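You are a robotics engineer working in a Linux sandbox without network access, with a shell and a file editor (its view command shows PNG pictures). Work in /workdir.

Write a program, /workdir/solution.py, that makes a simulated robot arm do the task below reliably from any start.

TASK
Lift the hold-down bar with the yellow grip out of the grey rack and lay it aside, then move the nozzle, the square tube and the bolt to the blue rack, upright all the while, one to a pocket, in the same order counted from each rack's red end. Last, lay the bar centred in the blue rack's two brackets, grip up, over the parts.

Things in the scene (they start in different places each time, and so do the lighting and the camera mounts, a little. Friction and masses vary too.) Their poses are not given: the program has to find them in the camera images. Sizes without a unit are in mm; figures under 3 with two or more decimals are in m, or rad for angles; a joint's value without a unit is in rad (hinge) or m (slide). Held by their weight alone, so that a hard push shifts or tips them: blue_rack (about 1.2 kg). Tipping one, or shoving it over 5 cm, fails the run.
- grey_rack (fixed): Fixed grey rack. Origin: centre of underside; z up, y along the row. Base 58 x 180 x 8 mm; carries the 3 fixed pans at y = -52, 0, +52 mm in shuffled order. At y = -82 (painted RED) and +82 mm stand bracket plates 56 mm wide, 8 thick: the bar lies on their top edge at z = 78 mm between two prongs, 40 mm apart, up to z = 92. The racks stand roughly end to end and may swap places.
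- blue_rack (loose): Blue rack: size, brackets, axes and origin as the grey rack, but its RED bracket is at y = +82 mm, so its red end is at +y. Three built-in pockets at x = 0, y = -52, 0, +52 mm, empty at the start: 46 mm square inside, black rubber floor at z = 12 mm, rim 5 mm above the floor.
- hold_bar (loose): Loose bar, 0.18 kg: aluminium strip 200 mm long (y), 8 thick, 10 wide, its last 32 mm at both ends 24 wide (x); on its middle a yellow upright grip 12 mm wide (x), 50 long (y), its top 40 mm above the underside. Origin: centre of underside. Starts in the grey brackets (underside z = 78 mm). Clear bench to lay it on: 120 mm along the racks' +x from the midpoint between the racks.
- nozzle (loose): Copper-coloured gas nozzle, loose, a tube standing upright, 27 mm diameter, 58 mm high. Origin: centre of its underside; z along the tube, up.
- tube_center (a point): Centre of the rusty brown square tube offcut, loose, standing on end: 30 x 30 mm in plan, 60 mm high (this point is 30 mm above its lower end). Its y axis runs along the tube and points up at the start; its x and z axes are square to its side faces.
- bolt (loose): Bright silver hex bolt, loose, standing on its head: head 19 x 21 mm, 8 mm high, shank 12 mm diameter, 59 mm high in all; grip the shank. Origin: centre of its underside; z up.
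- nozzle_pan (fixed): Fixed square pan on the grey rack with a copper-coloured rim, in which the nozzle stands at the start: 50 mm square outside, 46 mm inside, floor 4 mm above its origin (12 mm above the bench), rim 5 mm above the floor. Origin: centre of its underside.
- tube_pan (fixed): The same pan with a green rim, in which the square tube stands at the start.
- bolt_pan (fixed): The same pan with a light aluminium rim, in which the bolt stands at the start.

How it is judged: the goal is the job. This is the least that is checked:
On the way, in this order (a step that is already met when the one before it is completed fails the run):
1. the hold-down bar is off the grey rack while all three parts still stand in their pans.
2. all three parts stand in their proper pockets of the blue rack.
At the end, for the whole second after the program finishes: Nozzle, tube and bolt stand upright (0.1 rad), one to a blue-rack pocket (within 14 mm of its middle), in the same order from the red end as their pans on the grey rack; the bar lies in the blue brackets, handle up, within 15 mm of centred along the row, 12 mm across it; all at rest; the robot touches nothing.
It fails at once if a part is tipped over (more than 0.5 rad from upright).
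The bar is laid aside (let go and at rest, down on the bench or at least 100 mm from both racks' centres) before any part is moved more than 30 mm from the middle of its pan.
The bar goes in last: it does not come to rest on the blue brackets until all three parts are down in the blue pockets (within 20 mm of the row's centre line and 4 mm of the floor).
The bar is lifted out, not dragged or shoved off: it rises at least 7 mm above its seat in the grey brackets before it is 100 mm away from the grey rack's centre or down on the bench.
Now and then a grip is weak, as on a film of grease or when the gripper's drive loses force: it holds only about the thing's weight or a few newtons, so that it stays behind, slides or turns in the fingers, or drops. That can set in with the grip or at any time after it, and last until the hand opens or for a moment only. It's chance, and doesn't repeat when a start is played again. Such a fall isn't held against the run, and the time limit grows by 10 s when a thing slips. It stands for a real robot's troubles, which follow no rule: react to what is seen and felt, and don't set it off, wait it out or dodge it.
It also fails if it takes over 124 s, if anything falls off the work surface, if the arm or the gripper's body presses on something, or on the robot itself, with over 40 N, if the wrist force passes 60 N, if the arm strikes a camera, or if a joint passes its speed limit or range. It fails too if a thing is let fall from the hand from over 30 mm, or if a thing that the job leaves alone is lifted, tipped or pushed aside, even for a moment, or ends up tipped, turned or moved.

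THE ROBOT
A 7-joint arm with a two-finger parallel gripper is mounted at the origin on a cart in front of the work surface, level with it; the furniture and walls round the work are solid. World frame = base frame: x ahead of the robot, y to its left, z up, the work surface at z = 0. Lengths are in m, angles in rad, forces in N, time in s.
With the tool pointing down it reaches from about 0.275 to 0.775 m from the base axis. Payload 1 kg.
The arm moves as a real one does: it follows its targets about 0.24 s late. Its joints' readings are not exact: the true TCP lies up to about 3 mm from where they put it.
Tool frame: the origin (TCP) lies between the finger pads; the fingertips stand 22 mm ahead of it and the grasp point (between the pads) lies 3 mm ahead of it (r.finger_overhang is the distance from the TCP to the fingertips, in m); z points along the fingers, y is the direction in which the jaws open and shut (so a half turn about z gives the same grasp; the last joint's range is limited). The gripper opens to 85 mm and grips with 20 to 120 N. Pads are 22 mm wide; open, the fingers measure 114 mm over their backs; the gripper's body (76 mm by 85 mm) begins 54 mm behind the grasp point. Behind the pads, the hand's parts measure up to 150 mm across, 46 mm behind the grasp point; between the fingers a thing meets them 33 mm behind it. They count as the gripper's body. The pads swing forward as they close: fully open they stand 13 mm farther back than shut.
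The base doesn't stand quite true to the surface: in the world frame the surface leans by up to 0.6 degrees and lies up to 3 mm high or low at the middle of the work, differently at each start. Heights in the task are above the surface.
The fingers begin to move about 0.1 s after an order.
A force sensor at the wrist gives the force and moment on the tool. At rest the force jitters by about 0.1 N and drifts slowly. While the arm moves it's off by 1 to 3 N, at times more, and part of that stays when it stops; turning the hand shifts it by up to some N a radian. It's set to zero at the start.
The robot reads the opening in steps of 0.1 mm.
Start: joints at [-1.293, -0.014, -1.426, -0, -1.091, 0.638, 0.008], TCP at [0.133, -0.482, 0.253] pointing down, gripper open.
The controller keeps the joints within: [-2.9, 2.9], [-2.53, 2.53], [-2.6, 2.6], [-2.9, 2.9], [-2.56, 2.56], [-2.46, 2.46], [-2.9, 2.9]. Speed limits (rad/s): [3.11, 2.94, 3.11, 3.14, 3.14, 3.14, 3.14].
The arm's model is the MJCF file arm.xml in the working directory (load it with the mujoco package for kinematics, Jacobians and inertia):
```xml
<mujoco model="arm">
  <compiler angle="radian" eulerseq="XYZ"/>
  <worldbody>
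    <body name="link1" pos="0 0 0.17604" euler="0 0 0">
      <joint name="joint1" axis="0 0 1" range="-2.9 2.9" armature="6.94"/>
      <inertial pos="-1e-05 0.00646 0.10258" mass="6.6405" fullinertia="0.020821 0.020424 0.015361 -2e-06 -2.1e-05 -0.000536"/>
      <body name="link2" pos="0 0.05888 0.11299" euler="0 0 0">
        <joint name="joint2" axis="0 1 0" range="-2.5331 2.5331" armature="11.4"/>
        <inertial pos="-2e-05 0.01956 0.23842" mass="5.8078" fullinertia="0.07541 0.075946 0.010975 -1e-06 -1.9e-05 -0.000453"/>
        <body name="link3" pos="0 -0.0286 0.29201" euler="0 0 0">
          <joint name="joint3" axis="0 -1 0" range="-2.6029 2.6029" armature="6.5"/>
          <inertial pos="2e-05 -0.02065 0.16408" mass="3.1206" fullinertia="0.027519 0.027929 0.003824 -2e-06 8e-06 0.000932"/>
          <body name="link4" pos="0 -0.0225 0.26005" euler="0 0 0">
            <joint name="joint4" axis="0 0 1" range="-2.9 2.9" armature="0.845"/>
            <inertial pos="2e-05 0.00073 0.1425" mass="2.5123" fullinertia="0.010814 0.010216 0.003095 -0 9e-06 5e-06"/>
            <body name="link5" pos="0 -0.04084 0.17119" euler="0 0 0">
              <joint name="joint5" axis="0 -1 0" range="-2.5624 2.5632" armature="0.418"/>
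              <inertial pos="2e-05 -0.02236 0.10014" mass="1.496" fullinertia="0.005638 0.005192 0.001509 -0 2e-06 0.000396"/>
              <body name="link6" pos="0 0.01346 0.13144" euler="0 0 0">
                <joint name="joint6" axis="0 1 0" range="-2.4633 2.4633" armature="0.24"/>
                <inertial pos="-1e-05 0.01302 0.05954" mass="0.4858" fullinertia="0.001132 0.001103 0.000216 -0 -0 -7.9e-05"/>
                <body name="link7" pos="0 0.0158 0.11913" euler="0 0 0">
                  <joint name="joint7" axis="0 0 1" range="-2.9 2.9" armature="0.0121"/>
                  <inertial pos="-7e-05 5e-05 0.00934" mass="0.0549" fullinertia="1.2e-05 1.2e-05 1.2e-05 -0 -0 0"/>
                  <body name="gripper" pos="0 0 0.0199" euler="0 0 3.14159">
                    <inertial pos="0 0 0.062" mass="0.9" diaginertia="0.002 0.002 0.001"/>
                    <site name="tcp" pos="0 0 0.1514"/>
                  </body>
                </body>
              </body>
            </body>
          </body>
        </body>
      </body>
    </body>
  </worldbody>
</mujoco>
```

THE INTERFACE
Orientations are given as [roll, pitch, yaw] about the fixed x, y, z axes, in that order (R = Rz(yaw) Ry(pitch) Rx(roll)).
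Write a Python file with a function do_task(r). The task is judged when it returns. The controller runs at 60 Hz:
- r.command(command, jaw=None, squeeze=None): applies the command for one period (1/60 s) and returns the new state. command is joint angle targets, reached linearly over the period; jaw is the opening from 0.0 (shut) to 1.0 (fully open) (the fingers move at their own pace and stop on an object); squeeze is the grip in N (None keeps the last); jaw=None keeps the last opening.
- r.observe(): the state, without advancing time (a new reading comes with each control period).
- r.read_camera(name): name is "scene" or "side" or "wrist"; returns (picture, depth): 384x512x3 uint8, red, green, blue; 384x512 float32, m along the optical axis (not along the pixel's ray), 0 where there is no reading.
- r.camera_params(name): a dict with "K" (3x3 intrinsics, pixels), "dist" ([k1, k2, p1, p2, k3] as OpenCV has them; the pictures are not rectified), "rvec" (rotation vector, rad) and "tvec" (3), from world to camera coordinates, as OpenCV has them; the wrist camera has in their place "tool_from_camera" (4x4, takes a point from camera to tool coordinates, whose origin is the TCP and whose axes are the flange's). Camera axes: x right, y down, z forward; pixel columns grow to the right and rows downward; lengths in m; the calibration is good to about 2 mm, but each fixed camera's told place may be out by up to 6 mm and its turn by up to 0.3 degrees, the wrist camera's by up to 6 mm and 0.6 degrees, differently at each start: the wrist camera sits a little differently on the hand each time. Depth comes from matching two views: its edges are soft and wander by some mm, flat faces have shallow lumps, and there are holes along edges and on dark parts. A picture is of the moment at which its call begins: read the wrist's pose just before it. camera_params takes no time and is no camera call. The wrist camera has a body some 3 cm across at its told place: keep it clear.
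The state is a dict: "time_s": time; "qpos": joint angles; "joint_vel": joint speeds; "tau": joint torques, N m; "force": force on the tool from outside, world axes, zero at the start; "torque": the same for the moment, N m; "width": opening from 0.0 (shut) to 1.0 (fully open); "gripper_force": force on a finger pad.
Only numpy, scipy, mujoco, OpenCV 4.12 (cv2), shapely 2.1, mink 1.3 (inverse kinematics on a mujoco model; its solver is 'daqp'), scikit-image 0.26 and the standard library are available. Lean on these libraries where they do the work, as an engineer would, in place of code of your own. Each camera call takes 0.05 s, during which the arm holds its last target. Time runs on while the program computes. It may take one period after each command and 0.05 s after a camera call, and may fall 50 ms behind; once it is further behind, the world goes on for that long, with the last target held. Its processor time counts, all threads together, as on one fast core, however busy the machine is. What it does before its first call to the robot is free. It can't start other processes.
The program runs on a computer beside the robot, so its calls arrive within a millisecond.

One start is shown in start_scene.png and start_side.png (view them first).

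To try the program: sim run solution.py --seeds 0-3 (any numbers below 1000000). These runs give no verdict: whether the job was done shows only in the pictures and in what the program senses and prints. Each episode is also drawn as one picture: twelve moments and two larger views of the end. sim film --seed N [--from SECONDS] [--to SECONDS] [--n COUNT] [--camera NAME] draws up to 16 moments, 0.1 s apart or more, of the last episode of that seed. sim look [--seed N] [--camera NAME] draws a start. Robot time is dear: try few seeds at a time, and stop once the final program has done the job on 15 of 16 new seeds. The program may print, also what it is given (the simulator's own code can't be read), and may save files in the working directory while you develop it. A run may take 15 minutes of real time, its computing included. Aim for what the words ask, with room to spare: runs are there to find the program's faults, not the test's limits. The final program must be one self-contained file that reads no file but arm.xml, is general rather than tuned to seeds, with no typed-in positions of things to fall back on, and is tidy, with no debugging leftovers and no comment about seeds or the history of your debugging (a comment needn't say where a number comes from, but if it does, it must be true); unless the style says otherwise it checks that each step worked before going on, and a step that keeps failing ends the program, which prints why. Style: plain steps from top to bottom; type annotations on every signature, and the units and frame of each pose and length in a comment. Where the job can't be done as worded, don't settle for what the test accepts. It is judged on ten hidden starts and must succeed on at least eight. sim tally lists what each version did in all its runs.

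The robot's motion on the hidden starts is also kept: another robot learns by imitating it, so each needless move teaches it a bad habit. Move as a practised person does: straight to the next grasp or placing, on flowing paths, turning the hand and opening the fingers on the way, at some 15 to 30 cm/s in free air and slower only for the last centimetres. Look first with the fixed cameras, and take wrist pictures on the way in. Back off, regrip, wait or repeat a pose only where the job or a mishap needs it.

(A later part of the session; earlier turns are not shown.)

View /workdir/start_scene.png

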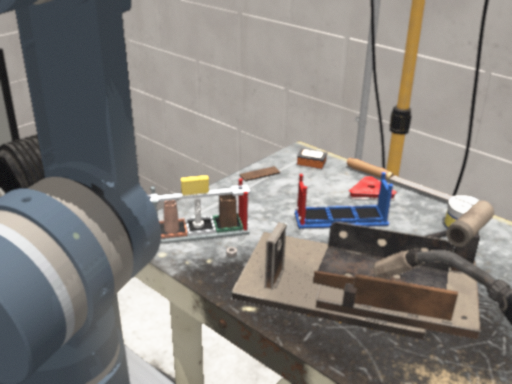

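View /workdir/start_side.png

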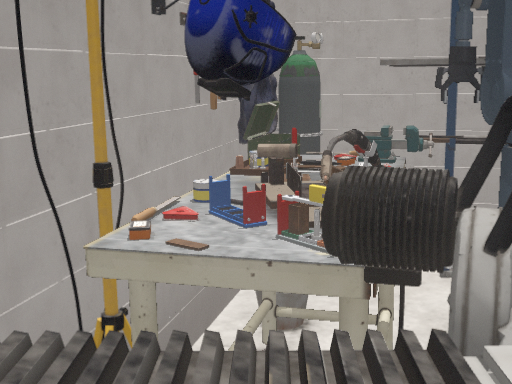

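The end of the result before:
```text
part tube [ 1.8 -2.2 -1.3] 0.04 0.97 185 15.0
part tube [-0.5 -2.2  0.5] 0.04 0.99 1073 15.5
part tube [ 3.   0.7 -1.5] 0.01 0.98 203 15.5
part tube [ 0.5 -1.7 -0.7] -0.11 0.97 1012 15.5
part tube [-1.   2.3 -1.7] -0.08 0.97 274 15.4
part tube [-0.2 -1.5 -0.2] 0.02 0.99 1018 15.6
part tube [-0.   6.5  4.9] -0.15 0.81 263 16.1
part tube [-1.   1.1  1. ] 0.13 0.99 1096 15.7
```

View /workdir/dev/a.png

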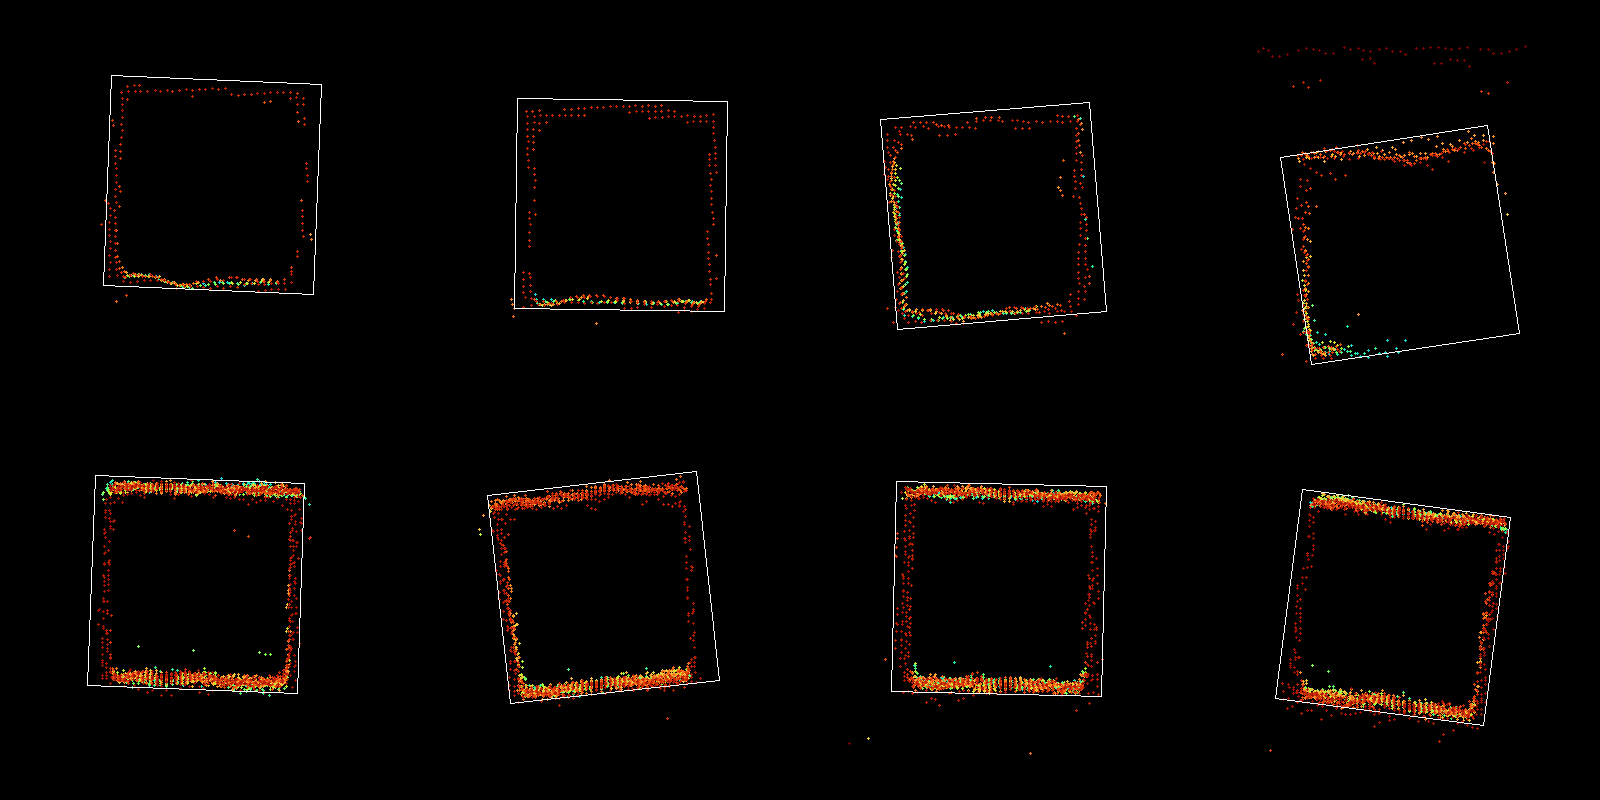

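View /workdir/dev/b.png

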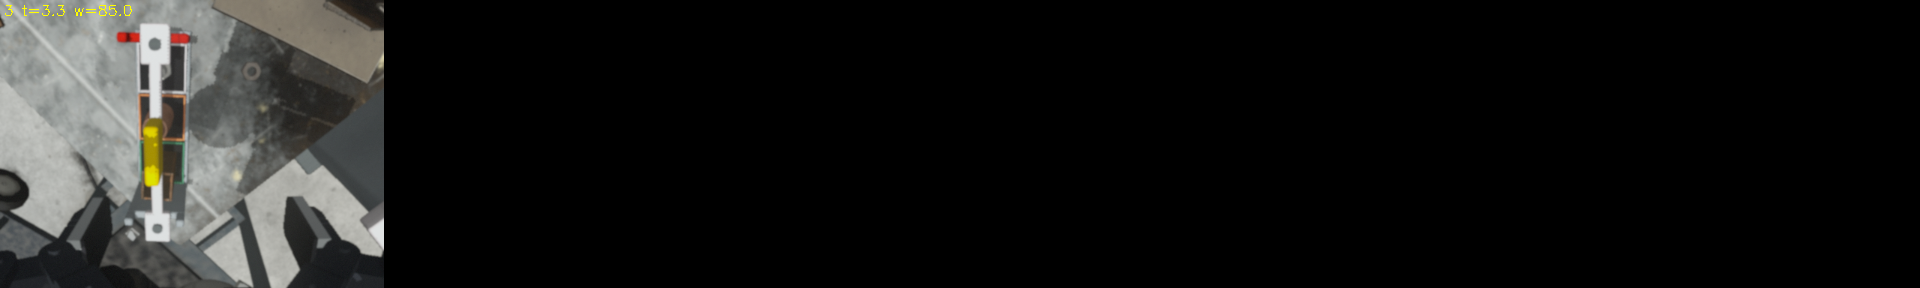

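```bash
cd /workdir; python dev/shots.py 4; PYTHONPATH=dev python - <<'E'
from ed import *
between("def fit(","# ---------------------------------------------------------------- motion",'''def fit(shape: Shape, points: Array, guesses: list[Array], free: tuple[int, ...], eye: Array | None = None,
        slack: float = 0.001) -> tuple[Array, float]:
    """The pose that lays the shape on the points, and the share of them that lie within 2 * slack (m) of it.

    The best of the guesses is refined, a little and in its `free` coordinates only. Given the camera's place `eye` (m),
    faces that are hidden from it cannot explain a point. Points, poses and `eye` are all in one frame.
    """
    def misfit(pose: Array, points: Array) -> Array:
        distance = shape(local(pose, points))
        if eye is None:
            return distance
        before = points + 0.004 * (eye - points) / np.linalg.norm(eye - points, axis=1, keepdims=True)
        return np.abs(distance) - 2 * np.minimum(shape(local(pose, before)), 0)

    few, many = thin(points, 120), thin(points, 350)
    guess = min(guesses, key=lambda pose: np.minimum(np.abs(misfit(pose, few)), 6 * slack).sum())
    unit = np.diag([3 * slack] * 3 + [0.05] * 2)[list(free)]
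    result = least_squares(lambda step: np.append(misfit(guess + step @ unit, many), 0.2 * slack * step),
                           np.zeros(len(free)), bounds=(-5, 5), loss="soft_l1", f_scale=slack,
                           ftol=1e-3, gtol=None, max_nfev=12)
    return guess + result.x @ unit, float(np.mean(np.abs(result.fun[:len(many)]) < 2 * slack))


''')
rep("> 0.003], guesses, (X, Y, YAW))","> 0.003], guesses, (X, Y, YAW), view.eye)")
rep("fit(BLUE_PAINT, points, guesses, (X, Y, YAW))","fit(BLUE_PAINT, points, guesses, (X, Y, YAW), view.eye)")
rep("    origin: Array  # the hand's world pose when the picture was taken\n","    eye: Array  # the camera's place, m, world frame\n    hand: Array  # the hand's world pose when the picture was taken\n")
rep("self.hsv[keep], self.origin)","self.hsv[keep], self.eye, self.hand)")
rep("hsv, self.arm.pose())","hsv, frame[:3, 3], self.arm.pose())")
import ed
ed.s=ed.s.replace("view.origin","view.hand")
save()
E
python dev/t10.py 2 3 5 6| grep -E "==|grey|brack"; python dev/t9.py | head -30;python dev/t8.py | grep -A1 -E "blue|grey"
```

View /workdir/dev/a.png

```text
== run 2
grey [ 0.6261  0.0851 -0.0006  1.1366  0.    ] 0.93 [94, 0]
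   brackets at [np.float64(-85.8), np.float64(77.5)] part nozzle [ 1.1  1.5 -2.3] 0.0 1.0 119 10.3
   brackets at [np.float64(77.5)] part tube [ 2.1 -2.2 -1.3] 0.04 0.97 185 15.0
   brackets at [np.float64(77.2)] part bolt [ 0.6 -2.4  0.1] 0.0 0.96 91 3.6
== run 3
grey [ 0.6146  0.0836 -0.0016  0.9995  0.    ] 0.85 [116, 0]
   brackets at [np.float64(78.1)] part nozzle [ 0.3 -0.8 -1.5] 0.0 1.0 137 10.2
   brackets at [np.float64(78.6)] part bolt [-1.6 -1.4 -0.2] 0.0 0.98 89 3.5
   brackets at [np.float64(78.5)] part tube [ 2.6  0.7 -1.5] 0.01 0.98 203 15.5
== run 5
grey [ 0.6146  0.0814 -0.0007  0.8699  0.    ] 0.92 [104, 0]
   brackets at [np.float64(79.0)] part tube [-1.5  2.2 -1.7] -0.08 0.97 274 15.4
   brackets at [np.float64(79.1)] part bolt [ 0.8 -5.2 -0.4] 0.0 0.99 69 3.2
   brackets at [np.float64(79.5)] part nozzle [ 1.7 -2.3 -1.6] 0.0 1.0 76 10.4
== run 6
grey [ 0.4079  0.2414 -0.0009  0.8144  0.    ] 0.91 [94, 0]
   brackets at [np.float64(-86.3)] part tube [ 0.5 -0.4 -1.8] -0.04 0.95 210 13.8
   brackets at [np.float64(-86.7)] part nozzle [ 3.3  0.7 -1.6] 0.0 0.99 171 10.6
   brackets at [np.float64(-86.4), np.float64(78.1)] part bolt [-1.1  3.7 -0.1] 0.0 0.99 83 4.1
calib [-1.3  1.1 -3.3]
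survey [0.61  0.087 0.099] [0.399 0.246 0.    0.827 0.   ] 0.93 376 1688
9 blue [ 0.3995  0.2401 -0.0035  0.8415  0.    ] 0.9 1369 [-0.089  0.049]
0.033
9 blue [ 0.4003  0.2407 -0.0031  0.8241  0.    ] 0.91 1369 [-0.089  0.049]
0.032
9 blue [ 0.4     0.2409 -0.0034  0.8255  0.    ] 0.95 1369 [-0.089  0.048]
0.026
10 blue [ 0.4003  0.2397 -0.004   0.8341  0.    ] 0.94 4727 [-0.041  0.079]
0.025
10 blue [ 0.4004  0.2398 -0.0036  0.8331  0.    ] 0.94 4727 [-0.041  0.079]
0.03
10 blue [ 0.4004  0.2398 -0.0039  0.8343  0.    ] 0.94 4727 [-0.041  0.079]
0.023
11 blue [ 0.4007  0.2408 -0.0036  0.8485  0.    ] 0.93 1482 [-0.059  0.083]
0.023
11 blue [ 0.4011  0.2411 -0.0033  0.8369  0.    ] 0.92 1482 [-0.059  0.083]
0.025
11 blue [ 0.4007  0.2408 -0.0036  0.8482  0.    ] 0.93 1482 [-0.059  0.083]
0.031
12 blue [ 0.401   0.2408 -0.004   0.8471  0.    ] 0.94 1516 [-0.02   0.084]
0.028
12 blue [ 0.4009  0.2408 -0.0039  0.8473  0.    ] 0.94 1516 [-0.02   0.084]
0.03
12 blue [ 0.4009  0.2408 -0.004   0.8469  0.    ] 0.94 1516 [-0.02   0.084]
0.027
9 blue [ 0.3995  0.2401 -0.0035  0.8415  0.    ] 0.9 1369 [-0.089  0.049]
part nozzle [ 4.9  2.8 -0.8] 0.0 1.0 585 10.6
part nozzle [ 6.3  3.  -2.8] 0.0 0.98 83 10.4
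part nozzle [ 6.3  3.  -2.3] 0.0 1.0 108 10.2
grey [0.6423 0.0687 0.0026 0.8598 0.    ] 0.87 [130, 0]
    ms 22
--
10 blue [0.4136 0.2477 0.0027 1.061  0.    ] 0.97 1205 [-0.089  0.028]
    ms 29
14 blue [0.4134 0.2478 0.0027 1.0554 0.    ] 0.97 1490 [-0.09   0.002]
    ms 18
18 blue [0.4137 0.2476 0.0025 1.0802 0.    ] 1.0 732 [-0.09   0.061]
    ms 23
22 blue [0.4135 0.2474 0.0021 1.0574 0.    ] 0.99 1696 [-0.089  0.054]
    ms 19
23 blue [0.4135 0.2478 0.0026 1.0602 0.    ] 0.95 2063 [-0.088  0.082]
    ms 14
```

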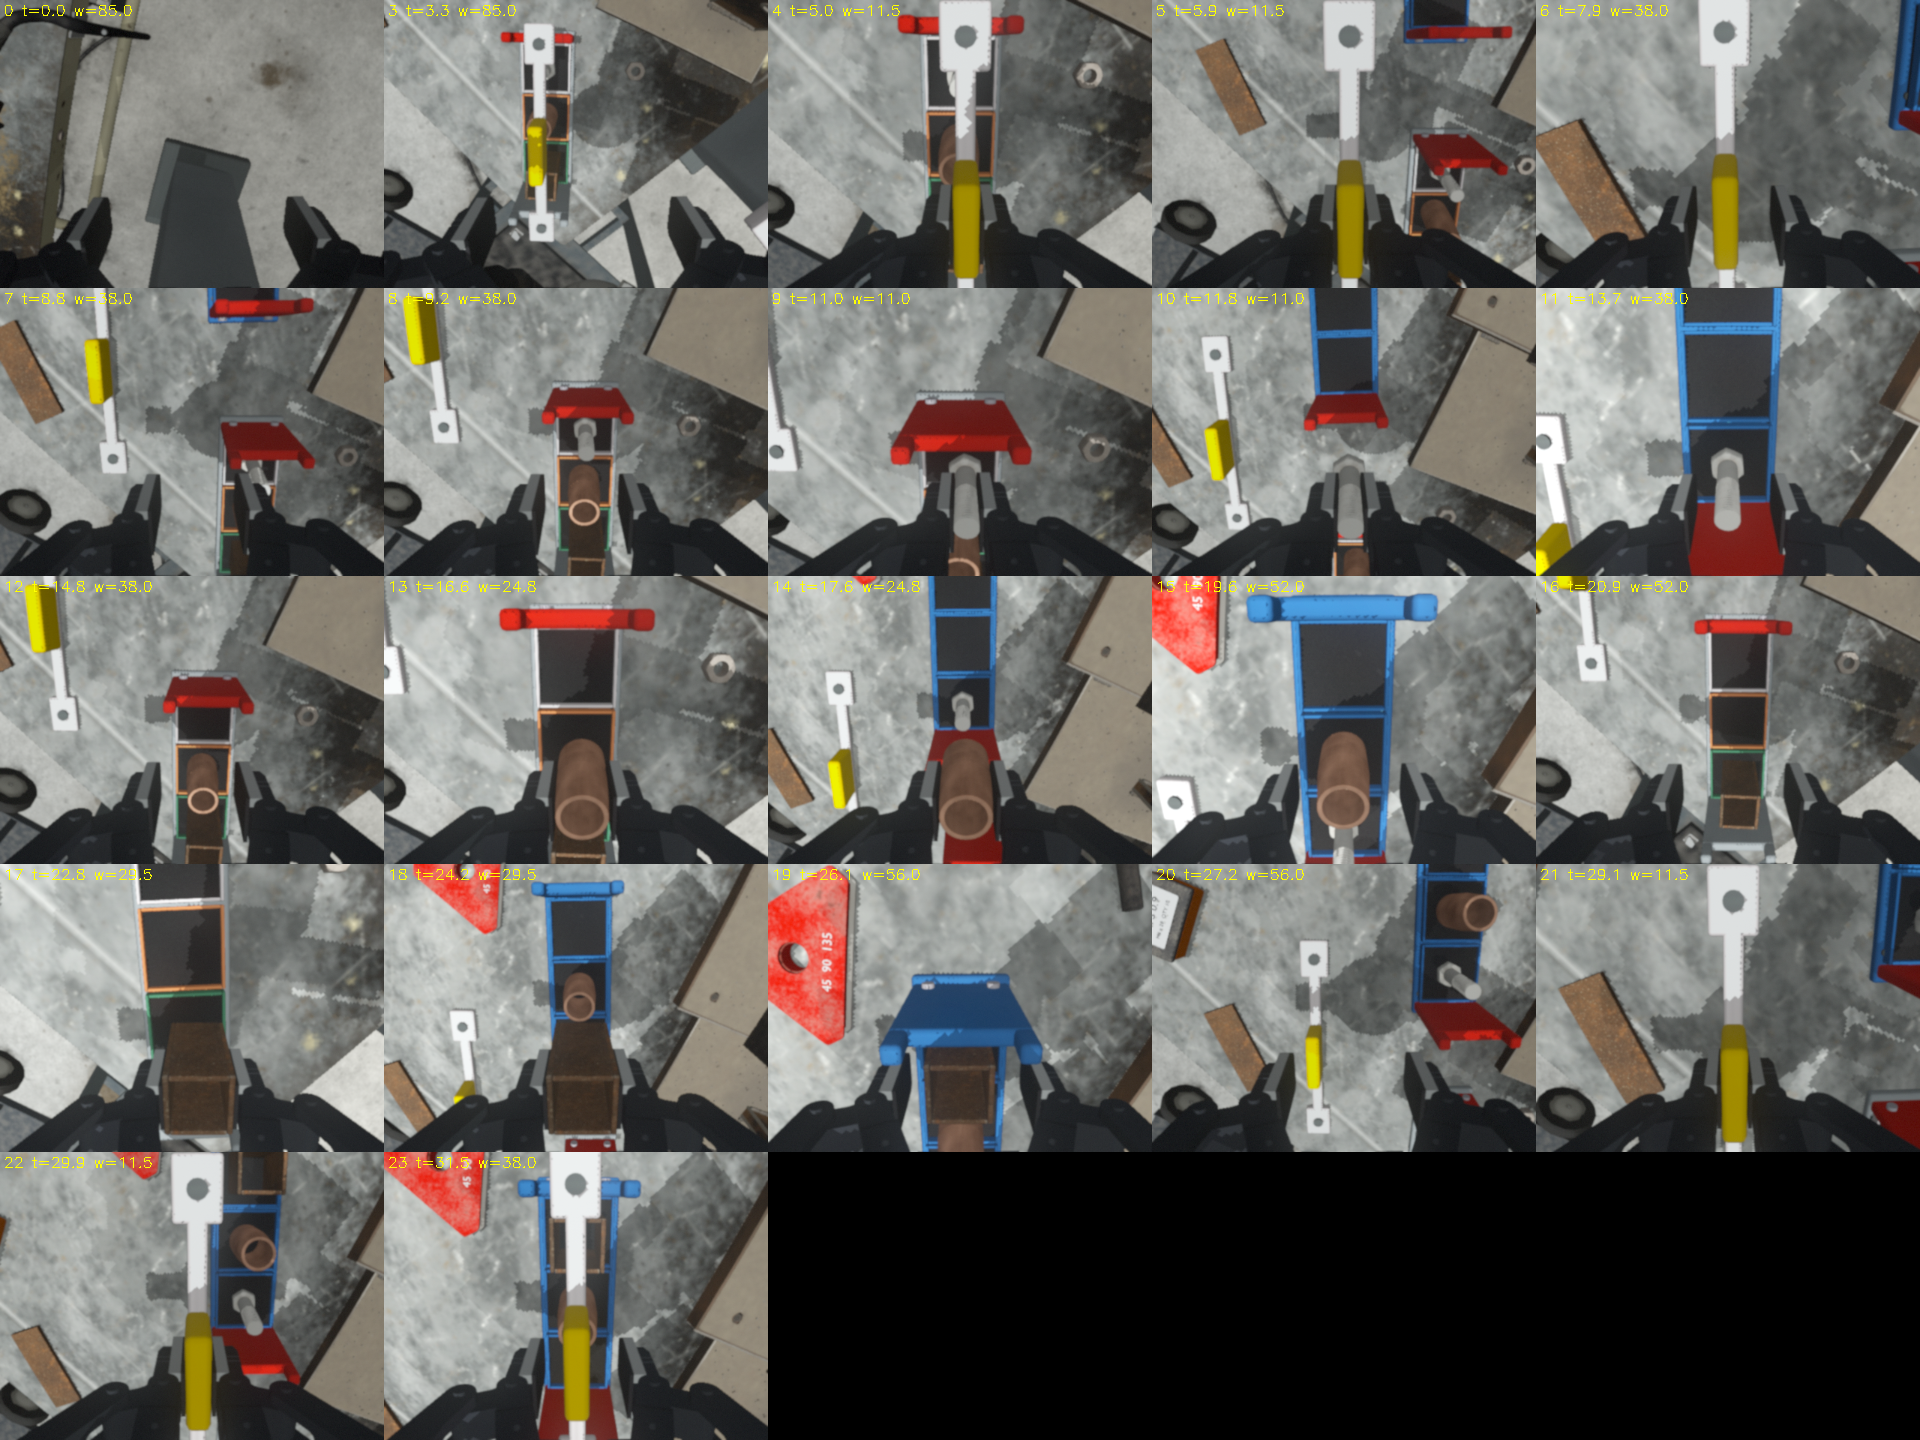

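```bash
cd /workdir; cat > dev/sp.py <<'E'
import sys,pickle,numpy as np,mujoco,cv2
d=pickle.load(open(f'dev/r{sys.argv[1]}.pkl','rb'))
m=mujoco.MjModel.from_xml_path('arm.xml');D=mujoco.MjData(m)
def fk(q): D.qpos[:]=q;mujoco.mj_kinematics(m,D);return D.site_xpos[0].copy()
t=np.array([l[2]['time_s'] for l in d['log']]);P=np.array([fk(l[2]['qpos']) for l in d['log']]);v=np.linalg.norm(np.gradient(P,t,axis=0),axis=1)
w=np.array([l[2]['width'] for l in d['log']]);F=np.array([np.linalg.norm(l[2]['force']) for l in d['log']])
cv=np.full((900,1800,3),255,'uint8');k=1790/t[-1]
def pl(x,y,c): cv2.polylines(cv,[np.c_[x,y].astype(np.int32)],False,c)
for g in(0,.1,.2,.3): cv[int(400-g*1000)]=220
pl(t*k,400-v*1000,(0,0,200));pl(t*k,400-P[:,2]*1000,(200,0,0));pl(t*k,500-w*85,(0,150,0));pl(t*k,500-F*2,(0,0,0))
for s in d['shots']: cv[:30,int(s[1]['time_s']*k)]=0
u=np.array([-.77,.64]);pl((P[:,:2]-[.53,.16])@u*1500+900,890-P[:,2]*1500,(0,0,0))
cv2.imwrite('dev/a.png',cv);print(v.max(),(v<.01).mean())
E
python dev/sp.py 5
```

View /workdir/dev/a.png

```text
0.3007204815051182 0.16
```

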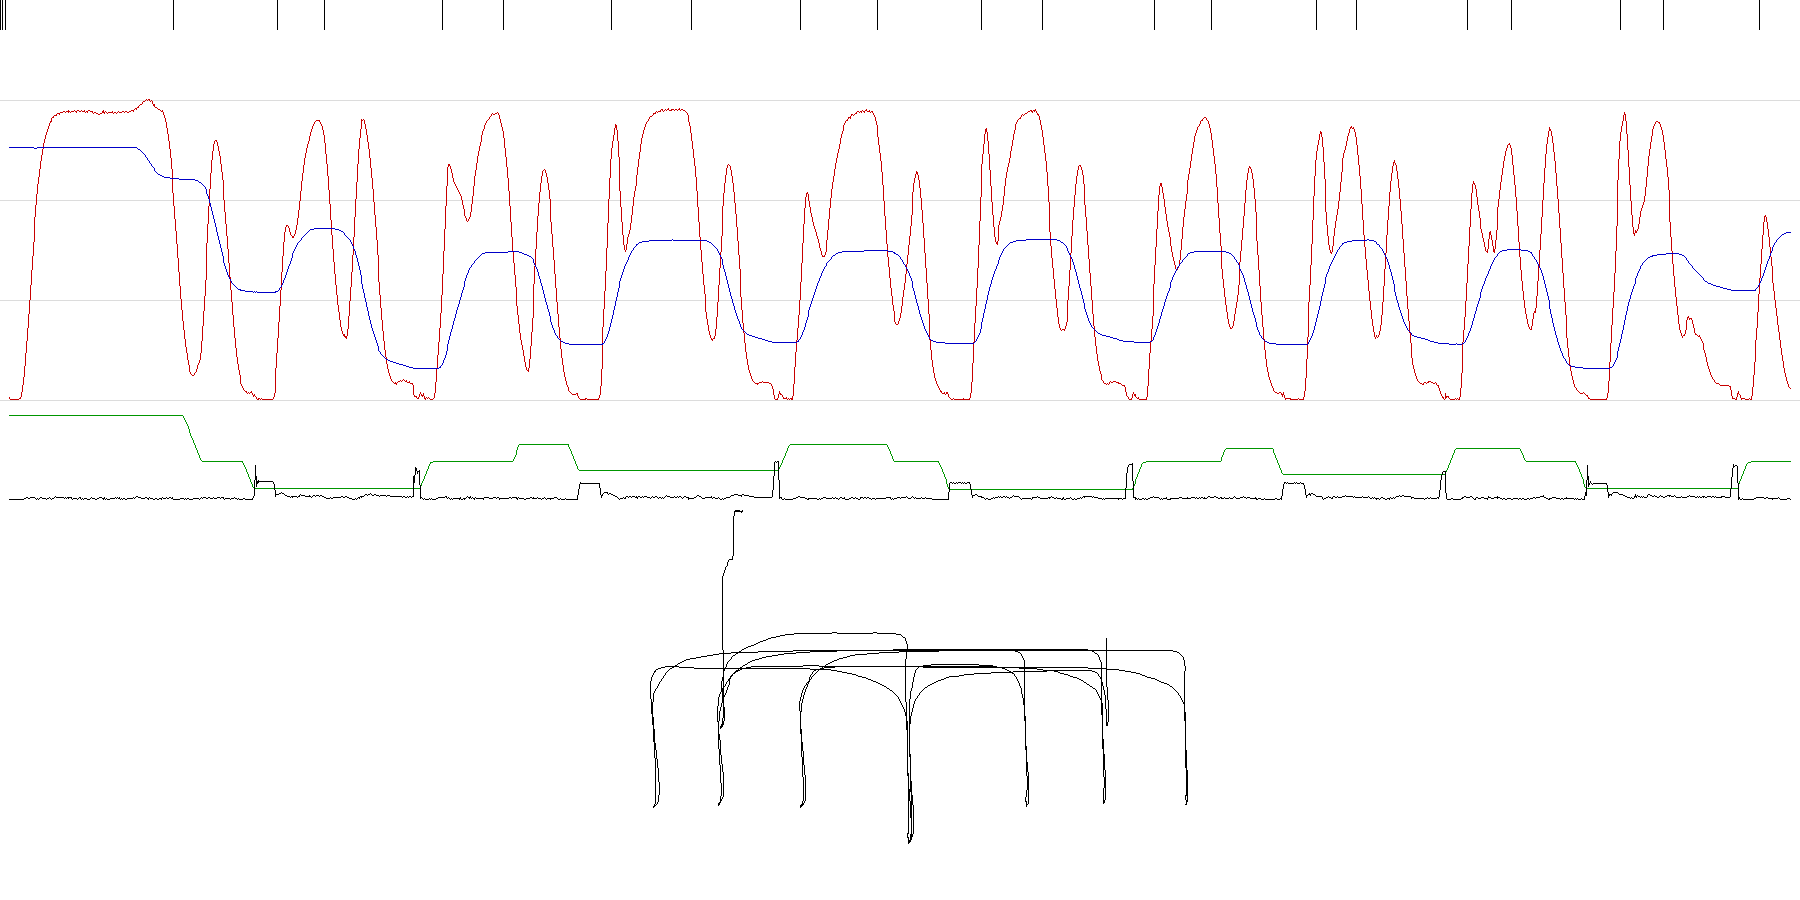

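```bash
cd /workdir; PYTHONPATH=dev python - <<'E'
from ed import *
rep("HEADROOM = 0.020  # m, between the prongs and what passes over them\n","HEADROOM, LEAST_HEADROOM = 0.028, 0.012  # m over the prongs, in mid-flight and on the way in\n")
rep("OVERVIEW_Z = 0.22  #","OVERVIEW_Z = 0.20  #")
rep("MOST_SKEW = 0.25  # rad; turned further out of square with a rack, the fingers would meet a bracket or a neighbour","MOST_SKEW = 0.25  # rad; turned further from the planned grip, the fingers could meet a bracket or a neighbour")
rep("        pose[YAW] = near[YAW] + np.clip(wrap(pose[YAW] - near[YAW], np.pi / 2), -MOST_SKEW, MOST_SKEW)\n","        pose[YAW] = near[YAW] + wrap(pose[YAW] - near[YAW], np.pi / 2)\n")
rep("    if len(points) < 200 or len(bench) < 100:","    if len(points) < 600 or len(bench) < 100:")
rep('''    def stop(self) -> None:''','''    def sink_after(self, across: Stroke, z: float) -> None:
        """Plan to round off the end of a sideways stroke by coming down to world height z (m)."""
        down = self.to_height(z)
        down.start = max(self.clock, across.end + 0.2 - down.duration)

    def aim(self, pose: Array) -> Stroke:
        """Plan to come down on that world pose of the hand, correcting the place and the turn first; the way down."""
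        sideways = self.to_above(pose)
        sideways.duration -= 0.1
        return self.to_height(pose[Z], sideways.end - 0.42)

    def stop(self) -> None:''')
between("@dataclass\nclass Place","def do_task",'''@dataclass
class Place:
    """Where a thing is to be set down."""
    pose: Callable[[], Array]  # the thing's world pose there, as best known
    update: Callable[[View], bool]  # takes in a picture from the way in; whether the pose is now known well enough
    tolerance: float  # m, in plan


def room_to_grip(view: View, kind: Kind, pose: Array) -> bool:
    """Whether the view leaves room for the open fingers and their links round a thing at that world pose."""
    x, y, z = local(offset(pose, z=kind.grip_z), view.points).T  # m, hand frame
    inner = (kind.width + PLAY) / 2
    fingers = (np.abs(x) > inner - 0.004) & (np.abs(x) < inner + 0.018) & (np.abs(y) < 0.014) & (z > FINGERTIP_Z - 0.002)
    links = (np.abs(x) < 0.075) & (np.abs(y) < 0.022) & (z > 0.040)
    return np.sum((fingers | links) & (z < 0.08)) < 8


class Cell:
    """The robot and what it knows of the bench."""

    def __init__(self, robot: Any) -> None:
        self.arm = Arm(robot)
        self.eyes = Eyes(robot, self.arm)
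        self.eyes.calibrate()
        bar, self.blue = survey(self.eyes)  # world poses
        self.blue_measured = False  # by the wrist camera
        self.grey = offset(bar, z=-SEAT_Z)  # world pose; which end is red is not known yet
        outward = np.arctan2(bar[Y], bar[X]) + np.pi / 2  # world yaw of the hand with its camera away from the base
        self.heading = outward + wrap(bar[YAW] - outward, np.pi)  # world yaw of the hand with its jaws across the row
        self.heading = self.arm.goal[YAW] + wrap(self.heading - self.arm.goal[YAW])
        self.standing: list[Array] = []  # world poses of the parts that are not being moved

    # Knowledge of the bench.

    def prong_top(self) -> float:
        """The world height (m) of the racks' highest points."""
        return max(self.grey[Z], self.blue[Z]) + PRONG_Z

    def update_blue(self, view: View) -> bool:
        """Correct the blue rack's pose if the picture shows it; whether the wrist camera has measured it by now."""
        seen = find_blue_rack(view, self.blue)
        if seen is not None:
            self.blue, self.blue_measured = seen, True
        return self.blue_measured

    def without_brackets(self, view: View) -> View:
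        """The view without the points on either rack's brackets."""
        return view.only(np.minimum(*(BRACKETS(local(rack, view.points)) for rack in (self.grey, self.blue))) > 0.004)

    def in_blue_rack(self, y: float, z: float) -> Place:
        """The place at y and z (m) on the centre line of the blue rack, in its frame."""
        return Place(lambda: offset(self.blue, y=y, z=z), self.update_blue, tolerance=0.009)

    def clear_bench(self) -> Place:
        """The place beside the racks where the bar is laid aside."""
        middle = make_pose(*(self.grey + self.blue)[:2] / 2, self.grey[Z],
                           self.grey[YAW] + wrap(self.blue[YAW] - self.grey[YAW], np.pi) / 2)
        spot = offset(middle, x=BAR_ASIDE_X)  # world pose

        def update(view: View) -> bool:
            bench = view.within(spot, 0.04, 0.10, -0.008, 0.008).points
            if len(bench) > 100:
                spot[Z] = np.median(bench[:, Z])
            return len(bench) > 100
        return Place(spot.copy, update, tolerance=0.025)

    def hand_for(self, pose: Array, hold: Array) -> Array:
        """The hand's world pose that puts a thing at the world pose `pose`; `hold` is the thing's pose in the hand frame."""
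        yaw = self.heading + wrap(pose[YAW] - self.heading, np.pi)
        return offset(make_pose(*pose[:3], yaw, -hold[TILT]), *-hold[:3])

    # Finding things.

    def fly(self, over: Array, z: float) -> None:
        """Take the empty hand over the racks until it is nearly above that world pose, coming down to world height z (m)."""
        arm = self.arm
        across = arm.to_above(self.hand_for(over, make_pose()), arm.time_above(self.prong_top() - FINGERTIP_Z) - 0.1)
        arm.sink_after(across, z)
        if arm.run(across.end - 0.1, arm.bumped):
            arm.stop_at_contact()
            raise Failure("the empty hand struck something on its way")

    def find(self, kinds: list[Kind], near: Array) -> tuple[Kind, Array] | None:
        """Take a picture; which of those things it shows near that world pose, and the world pose to grip it by."""
        view = self.eyes.wrist()
        if BAR in kinds:
            pose = find_bar(view, near)
            return None if pose is None else (BAR, pose)
        found = find_part(self.without_brackets(view.within(near, 0.03, 0.03, 0.0, 0.08)), near, kinds)
        if found:
            found[1][YAW] = np.clip(found[1][YAW], near[YAW] - MOST_SKEW, near[YAW] + MOST_SKEW)
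        return found

    def approach_racks(self) -> Array:
        """Fly to the grey rack and measure it on the way in; the bar's world pose."""
        self.fly(self.grey, OVERVIEW_Z)
        for _ in range(TRIES):
            view = self.eyes.wrist()
            bar = find_bar(view, offset(self.grey, z=SEAT_Z))
            grey = None if bar is None else find_grey_rack(view, bar)
            if grey is not None:
                self.grey = grey
                return bar
            self.arm.run(self.arm.clock + 0.2)
        raise Failure("the wrist camera does not show the bar in the grey rack")

    def approach(self, kinds: list[Kind], near: Array) -> tuple[Kind, Array]:
        """Fly to one of those things near that world pose and measure it on the way in; its kind and world pose."""
        self.fly(near, max(self.prong_top(), near[Z] + kinds[0].height + 0.02) + LEAST_HEADROOM - FINGERTIP_Z)
        for _ in range(TRIES):
            found = self.find(kinds, near)
            if found:
                return found
            self.arm.run(self.arm.clock + 0.15)
        raise Failure(f"no upright {' or '.join(kind.name for kind in kinds)} is where it should be")

    def candidates(self, view: View, kind: Kind) -> Iterator[Array]:
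        """The world poses at which the view shows something like that thing, upright."""
        bench = make_pose(*view.hand[:2], self.grey[Z], self.heading)
        if kind is BAR:
            tops = view.within(bench, 0.2, 0.25, 0.03, 0.14).coloured("yellow")
        else:
            view = self.without_brackets(view.within(bench, 0.15, 0.2, 0.015, 0.10))
            tops = view.within(bench, 0.15, 0.2, 0.052, 0.080).points
            for other in self.standing:
                tops = tops[np.linalg.norm(tops[:, :2] - other[:2], axis=1) > 0.027]
        while len(tops) >= 15:
            cluster = densest(tops, 0.035)
            near = make_pose(*cluster[:, :2].mean(axis=0), np.percentile(cluster[:, Z], 90) - kind.height, self.heading)
            pose = find_bar(view, near) if kind is BAR else (find_part(view, near, [kind]) or (kind, None))[1]
            if pose is not None:
                yield pose
            tops = tops[np.linalg.norm(tops[:, :2] - near[:2], axis=1) > 0.035]

    def search(self, kind: Kind) -> Array:
        """Look from above for a thing that got away and fly to it; the world pose to grip it by."""
        arm = self.arm
        arm.to_above(self.hand_for(make_pose(*arm.goal[:3], self.heading), make_pose()),
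                     arm.to_height(OVERVIEW_Z + 0.03).end - 0.4)
        arm.opening = JAW_SPAN
        arm.run(arm.end() + LAG)
        view = self.eyes.wrist()
        self.update_blue(view)
        turns = {BAR: [0.0], TUBE: [0.0, np.pi / 2]}.get(kind, [0.0, 0.5, -0.5, 1.0, -1.0, 1.5])  # rad
        for pose in self.candidates(view, kind):
            for turn in turns:
                if room_to_grip(view, kind, offset(pose, yaw=turn)):
                    return self.approach([kind], offset(pose, yaw=turn))[1]
            raise Failure(f"the {kind.name} got away and stands where the fingers have no room")
        raise Failure(f"the {kind.name} got away and is nowhere to be seen upright")

    # Moving things.

    def lost(self, kind: Kind) -> bool:
        """Whether the jaws have closed past the thing's width."""
        return self.arm.gap() < kind.width - 0.007

    def weak(self) -> bool:
        """Whether the pads press far less than ordered."""
        return self.arm.state["gripper_force"] < 0.4 * SQUEEZE

    def grip(self, kind: Kind, pose: Array) -> None:
        """Come down on the thing at that world pose and close the jaws on it."""
        arm = self.arm
        arm.opening = kind.width + PLAY
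        arm.aim(self.hand_for(pose, make_pose(z=-kind.grip_z)))
        if arm.run(arm.end() + LAG - 0.12, arm.bumped):
            arm.stop_at_contact()
            raise Mishap("the fingers struck something on the way down")
        arm.opening = 0.0
        arm.run(arm.clock + 0.6, lambda: not self.weak())
        arm.run(arm.clock + 2 * PERIOD)
        print("grip", kind.name, round(arm.state["time_s"], 1), round(arm.gap() * 1e3, 1), round(arm.state["gripper_force"]))  # DBG
        if abs(arm.gap() - kind.width) > 0.005:
            raise Mishap(f"the jaws stopped {arm.gap() * 1000:.0f} mm apart")

    def lift(self, kind: Kind, pose: Array, to: Array) -> bool:
        """Lift the thing from its world pose and set off for the world pose `to`; False if the grip does not hold it."""
        arm = self.arm
        if self.weak():
            return False
        clear_z = max(self.prong_top(), pose[Z] + 0.035) + kind.grip_z  # m, world height of the TCP
        arm.to_height(clear_z + HEADROOM)
        across = arm.to_above(self.hand_for(to, make_pose()), arm.time_above(clear_z) - 0.12)
        arm.sink_after(across, self.prong_top() + kind.grip_z + LEAST_HEADROOM)
        if arm.run(across.start + 0.12, lambda: self.weak() or self.lost(kind)):
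            return False
        hold = find_hold(self.eyes.wrist(), kind)
        return hold is not None and hold[Z] > -kind.grip_z - 0.008 and abs(hold[TILT]) < 0.1

    def mind_load(self, kind: Kind) -> bool:
        """Grip harder if the grip fades, and give up the try if the thing is gone; whether the wrist felt a bump."""
        if self.lost(kind):
            self.arm.stop()
            raise Mishap("it slipped out of the fingers")
        if self.weak():
            if self.arm.squeeze != HARD_SQUEEZE: print("weak", self.arm.state["time_s"])  # DBG
            self.arm.squeeze = HARD_SQUEEZE
        return self.arm.bumped()

    def carry(self, kind: Kind) -> None:
        """Follow the planned path until the hand is nearly above its goal."""
        if self.arm.run(self.arm.end() - 0.38, lambda: self.mind_load(kind)):
            self.arm.stop_at_contact()
            raise Failure(f"the {kind.name} struck something on its way")

    def lower(self, kind: Kind, hand: Array) -> bool:
        """Bring the hand to that world pose, the last bit slowly, until the thing touches; False if it touches early."""
        arm = self.arm
        down = arm.aim(hand + make_pose(z=min(0.004, arm.goal[Z] - hand[Z])))
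        creep = arm.to_height(hand[Z] - 0.005, down.end - 0.25, 1.2)
        if not arm.run(down.end, lambda: self.mind_load(kind)):
            hanging = arm.state["force"][Z]
            arm.run(creep.end + LAG, lambda: self.mind_load(kind) or arm.state["force"][Z] > hanging + TOUCH)
        arm.stop_at_contact()
        print("put", kind.name, round(arm.state["time_s"], 1), (local(hand, arm.goal[:3]) * 1e3).round(1))  # DBG
        return arm.goal[Z] < hand[Z] + 0.004

    def set_down(self, kind: Kind, place: Place) -> None:
        """See the place and how the thing sits in the hand, and lower it there."""
        arm = self.arm
        for _ in range(TRIES):
            view = self.eyes.wrist()
            if place.update(view):
                hold = find_hold(view, kind)  # hand frame
                if hold is None:
                    hold = make_pose(z=-kind.grip_z)
                if abs(hold[TILT]) < 0.06:
                    hold[TILT] = 0.0
                if self.lower(kind, self.hand_for(place.pose(), hold)):
                    return
                arm.to_height(arm.goal[Z] + 0.015)
            arm.run(arm.end() + LAG)
        raise Failure(f"the {kind.name} cannot be set down: its place is not seen or is blocked")

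    def let_go(self, kind: Kind, withdraw: bool) -> None:
        """Open the jaws and, if asked, start to draw the hand up."""
        arm = self.arm
        arm.opening, arm.squeeze = kind.width + PLAY, SQUEEZE
        arm.run(arm.clock + 0.08)
        if withdraw:
            arm.to_height(max(self.prong_top() + HEADROOM - FINGERTIP_Z, arm.goal[Z] + 0.06))
        arm.run(arm.clock + 0.4)

    def move(self, kind: Kind, pose: Array, place: Place) -> Array:
        """Move the thing below the hand from its world pose to the place; its world pose as seen there."""
        for _ in range(TRIES):
            try:
                self.grip(kind, pose)
                if self.lift(kind, pose, place.pose()):
                    self.carry(kind)
                    self.set_down(kind, place)
                    self.let_go(kind, withdraw=True)
                    pose = place.pose()
                else:
                    print(f"The grip on the {kind.name} does not hold; putting it back to grip it anew.")
                    self.arm.stop()
                    self.set_down(kind, Place(pose.copy, lambda view: True, tolerance=0.0))
                    self.let_go(kind, withdraw=False)
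                found = self.find([kind], pose)
            except Mishap as what:
                print(f"Trouble with the {kind.name}: {what}.")
                self.let_go(kind, withdraw=True)
                found = None
            pose = found[1] if found else self.search(kind)
            miss = local(place.pose(), pose[:3])
            if max(abs(miss[X]), abs(miss[Y])) < place.tolerance and abs(miss[Z]) < 0.005:
                return pose
        raise Failure(f"the {kind.name} is not in its place after {TRIES} tries")


''')
rep(", FLOOR_Z, tolerance=0.009)",", FLOOR_Z)");rep("SEAT_Z, tolerance=0.009)","SEAT_Z)")
rep("import Any, Callable","import Any, Callable, Iterator")
save()
E
sim run dev/rec.py --seeds 6-9 | grep -vE "^    (calib|survey)"
```

```text
seed 6: ran (36.75 s, 0.05 s of it while the program computed)
  peaks (forces smoothed over 0.04 s; joint_speed as a share of its limit): {'wrist_N': 15.62, 'joint_speed': 0.31}
  printed:
    bar [0.4247 0.2432 0.0818 0.9096 0.    ] 0.99 0.047
    grey [0.4241 0.2455 0.0038 0.9113 0.    ] 0.87 [91, 0]
    grip bar 4.5 11.5 32
    hold [  2.2 -31.4] 0.004 0.98
    hold [  1.8 -31.7] -0.002 0.98
    put bar 7.2 [ 0.2 -0.1 -0.9]
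    bar [0.6154 0.2654 0.0018 0.9126 0.    ] 1.0 0.048
    part tube [-2.1 -0.1 -2.1] -0.02 0.95 258 14.6
    grip tube 9.9 29.5 32
    hold [  0.1 -44. ] 0.0 1.0
    blue [0.6604 0.0956 0.0014 0.8989 0.    ] 0.94 1544 [-0.     0.083]
    hold [  0.2 -44.1] 0.001 0.99
    put tube 12.6 [ 0.2 -0.2  0.2]
    part tube [ 0.2 -0.2 -0.3] 0.0 0.99 1222 15.7
    part nozzle [-2.6 -1.  -1.9] 0.0 1.0 171 10.2
    grip nozzle 15.5 24.8 32
    hold [  0.4 -45. ] 0.003 1.0
    blue [0.6612 0.0952 0.0012 0.9048 0.    ] 0.9 1518 [-0.055  0.081]
    hold [  0.4 -44.9] 0.003 0.99
    put nozzle 18.6 [ 0.1 -0.1 -0.9]
    part nozzle [ 0.1  0.1 -0.5] 0.0 1.0 629 10.5
    part bolt [-0.7 -1.6  0. ] 0.0 0.98 75 3.6
    grip bolt 21.9 11.0 31
    The grip on the bolt does not hold; putting it back to grip it anew.
    hold [  0.4 -45.9] -0.004 1.0
    weak 22.1833
    put bolt 23.8 [ 0.2  0.3 -4.7]
    part bolt [ 0.3  0.4 -0.3] 0.0 1.0 318 3.9
    grip bolt 25.3 11.1 31
    hold [  0.2 -41.6] 0.004 1.0
    blue [0.6601 0.0953 0.001  0.8998 0.    ] 0.93 1364 [-0.086  0.066]
    hold [  0.3 -41.6] 0.011 1.0
    put bolt 28.8 [ 0.1 -0.1 -1. ]
    part bolt [ 0.3 -0.3 -0.5] 0.0 0.99 293 3.8
    bar [0.6156 0.2656 0.0022 0.91   0.    ] 0.99 0.048
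    grip bar 31.8 11.5 31
    hold [  2.8 -31.8] 0.003 0.99
    blue [0.661  0.0955 0.0008 0.9092 0.    ] 0.91 980 [-0.068  0.083]
    hold [  2.5 -31.7] 0.003 0.97
    put bar 34.4 [ 0.1 -0.  -0.2]
    bar [0.6631 0.0947 0.0791 0.9101 0.    ] 1.0 0.049
    Done: the three parts and the bar were each seen in their place in the blue rack.
    saved 8
seed 7: ran (32.4 s, 0.05 s of it while the program computed)
  peaks (forces smoothed over 0.04 s; joint_speed as a share of its limit): {'wrist_N': 18.19, 'joint_speed': 0.28}
  printed:
    bar [0.6297 0.1037 0.0792 0.8492 0.    ] 1.0 0.048
    grey [0.6256 0.1077 0.0012 0.8505 0.    ] 0.64 [85, 0]
    grip bar 4.5 11.5 32
    hold [  0.9 -30.9] 0.003 0.96
    hold [  0.9 -30.9] 0.004 0.97
    put bar 7.1 [ 0.2 -0.2  0.3]
    bar [0.5999 0.2856 0.0025 0.9477 0.    ] 1.0 0.048
    part nozzle [-0.3 -4.1 -1.8] 0.0 1.0 124 10.4
    grip nozzle 10.0 24.8 32
    hold [  0.8 -45. ] 0.001 1.0
    blue [0.4257 0.2698 0.0009 1.0782 0.    ] 0.92 1421 [-0.086  0.05 ]
    hold [  0.4 -44.3] -0.008 1.0
    put nozzle 13.3 [ 0.3 -0.2  0.5]
    part nozzle [-1.  -0.3  0.4] 0.0 1.0 672 10.5
    part bolt [-0.2 -1.5 -0.2] 0.0 1.0 108 4.1
    grip bolt 16.5 11.0 31
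    hold [  0.4 -45.9] 0.006 1.0
    blue [0.4264 0.2697 0.0011 1.0704 0.    ] 0.98 1528 [-0.089  0.079]
    hold [  0.4 -45.9] 0.007 1.0
    put bolt 19.5 [ 0.2 -0.2  0.1]
    part bolt [-0.4 -0.4  0.6] 0.0 1.0 278 3.9
    part tube [-1.6  0.6 -1.2] 0.02 0.99 249 15.3
    grip tube 22.3 29.5 33
    hold [ -0.  -43.8] 0.006 0.99
    blue [0.426  0.2684 0.0011 1.0687 0.    ] 0.98 624 [-0.09  -0.082]
    hold [ -0.5 -43.4] -0.005 0.99
    put tube 24.9 [ 0.4 -0.3  1.4]
    part tube [-0.9 -0.1  0.3] 0.02 0.99 1068 15.6
    bar [0.5982 0.2873 0.0023 0.941  0.    ] 0.99 0.047
    grip bar 27.6 11.5 33
    hold [  0.1 -30.7] 0.005 0.98
    blue [0.4259 0.2684 0.0009 1.0807 0.    ] 0.97 1091 [-0.089  0.064]
    hold [ -0.1 -30.8] 0.002 0.99
    put bar 30.0 [ 0.1 -0.2  0.5]
    bar [0.4275 0.2672 0.0799 1.0904 0.    ] 1.0 0.049
    Done: the three parts and the bar were each seen in their place in the blue rack.
    saved 7
seed 8: ran (37.97 s)
  peaks (forces smoothed over 0.04 s; joint_speed as a share of its limit): {'wrist_N': 16.51, 'joint_speed': 0.31}
  printed:
    bar [0.4137 0.267  0.0782 1.0682 0.    ] 0.99 0.047
    grey [0.4133 0.2735 0.0002 1.0463 0.    ] 0.85 [66, 0]
    grip bar 4.6 11.5 31
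    hold [  2. -31.] -0.002 0.96
    hold [  2.1 -31.1] -0.001 0.98
    put bar 7.3 [ 0.2 -0.2 -0. ]
    bar [ 0.6001  0.2731 -0.0007  0.9873  0.    ] 1.0 0.049
    part tube [-1.2 -1.4 -1.3] 0.0 0.95 253 14.8
    grip tube 9.9 29.5 32
    hold [  0.1 -44.2] -0.004 0.99
    blue [ 0.6597  0.0757 -0.0009  0.9057  0.    ] 0.69 1617 [-0.002  0.091]
    blue [ 0.6544  0.0815 -0.0011  0.914   0.    ] 0.89 1387 [-0.06  0.08]
    hold [  0.1 -44.3] -0.006 1.0
    put tube 13.4 [ 0.2 -0.2  0.6]
    part tube [ 0.   0.2 -0. ] 0.01 0.98 1168 15.6
    part nozzle [-1.6 -1.7 -1.4] 0.0 1.0 171 10.4
    grip nozzle 16.4 25.1 30
    hold [  0.7 -45.5] 0.003 1.0
    blue [ 0.6538  0.0814 -0.0012  0.9127  0.    ] 0.94 1420 [-0.06   0.079]
    hold [  0.5 -45.3] 0.005 1.0
    put nozzle 19.6 [ 0.1 -0.1 -0.7]
    part nozzle [ 0.  -0.2 -0.3] 0.0 1.0 605 10.4
    part bolt [-0.7 -1.   0.1] 0.0 0.99 93 4.0
    grip bolt 22.9 11.0 31
    The grip on the bolt does not hold; putting it back to grip it anew.
    hold [ -0.4 -45.8] -0.005 1.0
    weak 23.2333
    put bolt 24.9 [ 0.  -0.1 -4.8]
    part bolt [-0.1 -0.3 -0.2] 0.0 1.0 309 3.8
    grip bolt 26.4 11.1 31
    hold [ -1.5 -41.5] -0.008 1.0
    blue [ 0.6542  0.0813 -0.0012  0.9155  0.    ] 0.95 1254 [-0.084  0.06 ]
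    hold [ -1.2 -41.5] 0.002 1.0
    put bolt 29.9 [ 0.1 -0.1 -0.5]
    part bolt [-0.  -0.1 -0. ] 0.0 1.0 298 3.9
    bar [ 0.5995  0.2732 -0.0006  0.9886  0.    ] 1.0 0.047
    grip bar 33.0 11.5 31
    hold [  2.3 -31.2] -0.003 0.99
    blue [ 0.6538  0.0815 -0.0009  0.8994  0.    ] 0.9 898 [-0.072  0.082]
    hold [  2.1 -31.2] -0.0 0.97
    put bar 35.6 [ 0.1 -0.  -0.3]
    bar [0.6555 0.0802 0.0772 0.8948 0.    ] 1.0 0.048
    Done: the three parts and the bar were each seen in their place in the blue rack.
    saved 10
seed 9: ran (35.78 s)
  peaks (forces smoothed over 0.04 s; joint_speed as a share of its limit): {'wrist_N': 21.91, 'joint_speed': 0.28}
  printed:
    bar [0.654  0.1018 0.0769 1.0754 0.    ] 1.0 0.047
    grey [ 0.6487  0.1089 -0.0011  1.0587  0.    ] 0.91 [58, 0]
    grip bar 4.5 11.5 33
    hold [  2.7 -31.6] -0.009 0.99
    hold [  3.1 -31.5] -0.006 0.97
    put bar 7.2 [ 0.2 -0.2  0.1]
    bar [ 0.6001  0.2825 -0.0018  1.0886  0.    ] 1.0 0.05
    part tube [ 0.5 -0.1 -1.5] -0.06 0.95 328 15.3
    grip tube 10.1 29.5 31
    hold [  0.7 -43.3] -0.013 1.0
    blue [ 0.4391  0.2421 -0.0005  1.1099  0.    ] 0.97 1279 [-0.086  0.042]
    hold [  0.9 -44.3] -0.008 0.99
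    put tube 13.3 [ 0.4 -0.3  1. ]
    part tube [ 0.6  0.2 -0. ] -0.0 0.99 1156 15.5
    part nozzle [ 2.2  3.1 -1.6] 0.0 0.99 140 10.4
    grip nozzle 16.5 25.0 30
    hold [ -1. -45.] -0.024 0.99
    blue [ 0.4402  0.2403 -0.0008  1.1115  0.    ] 0.92 1216 [-0.088  0.079]
    hold [ -1.  -45.2] -0.023 1.0
    put nozzle 19.4 [ 0.2 -0.2 -0.3]
    part nozzle [-0.   2.4 -0.1] 0.0 1.0 620 10.5
    part bolt [-1.2  2.3  0.4] 0.0 0.99 87 3.8
    grip bolt 22.2 11.0 31
    hold [  0.5 -46.6] -0.024 0.94
    hold [  0.4 -46.5] -0.018 1.0
    put bolt 24.9 [ 0.2 -0.2 -0.4]
    part bolt [0.2 0.6 0.1] 0.0 1.0 261 3.8
    bar [ 0.6002  0.2812 -0.0014  1.1057  0.    ] 0.98 0.046
    grip bar 27.5 11.5 31
    The grip on the bar does not hold; putting it back to grip it anew.
    hold [  2.1 -31.4] -0.006 0.96
    weak 27.8167
    put bar 29.5 [ 0.7 -0.5 -4.1]
    bar [ 0.6032  0.2803 -0.0018  1.1047  0.    ] 0.94 0.042
    grip bar 30.9 11.5 31
    hold [  5.6 -28.9] -0.01 0.97
    blue [ 0.4401  0.2418 -0.0007  1.1093  0.    ] 0.97 667 [-0.089  0.054]
    hold [  5.3 -28.8] -0.008 0.97
    put bar 33.5 [ 0.1 -0.1 -0.1]
    bar [0.4419 0.2412 0.0777 1.1072 0.    ] 1.0 0.048
    Done: the three parts and the bar were each seen in their place in the blue rack.
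    saved 9
seed 6 drawn, picture: /workdir/pics/film_15_6.png
seed 7 drawn, picture: /workdir/pics/film_15_7.png
seed 8 drawn, picture: /workdir/pics/film_15_8.png
seed 9 drawn, picture: /workdir/pics/film_15_9.png
4 run
```

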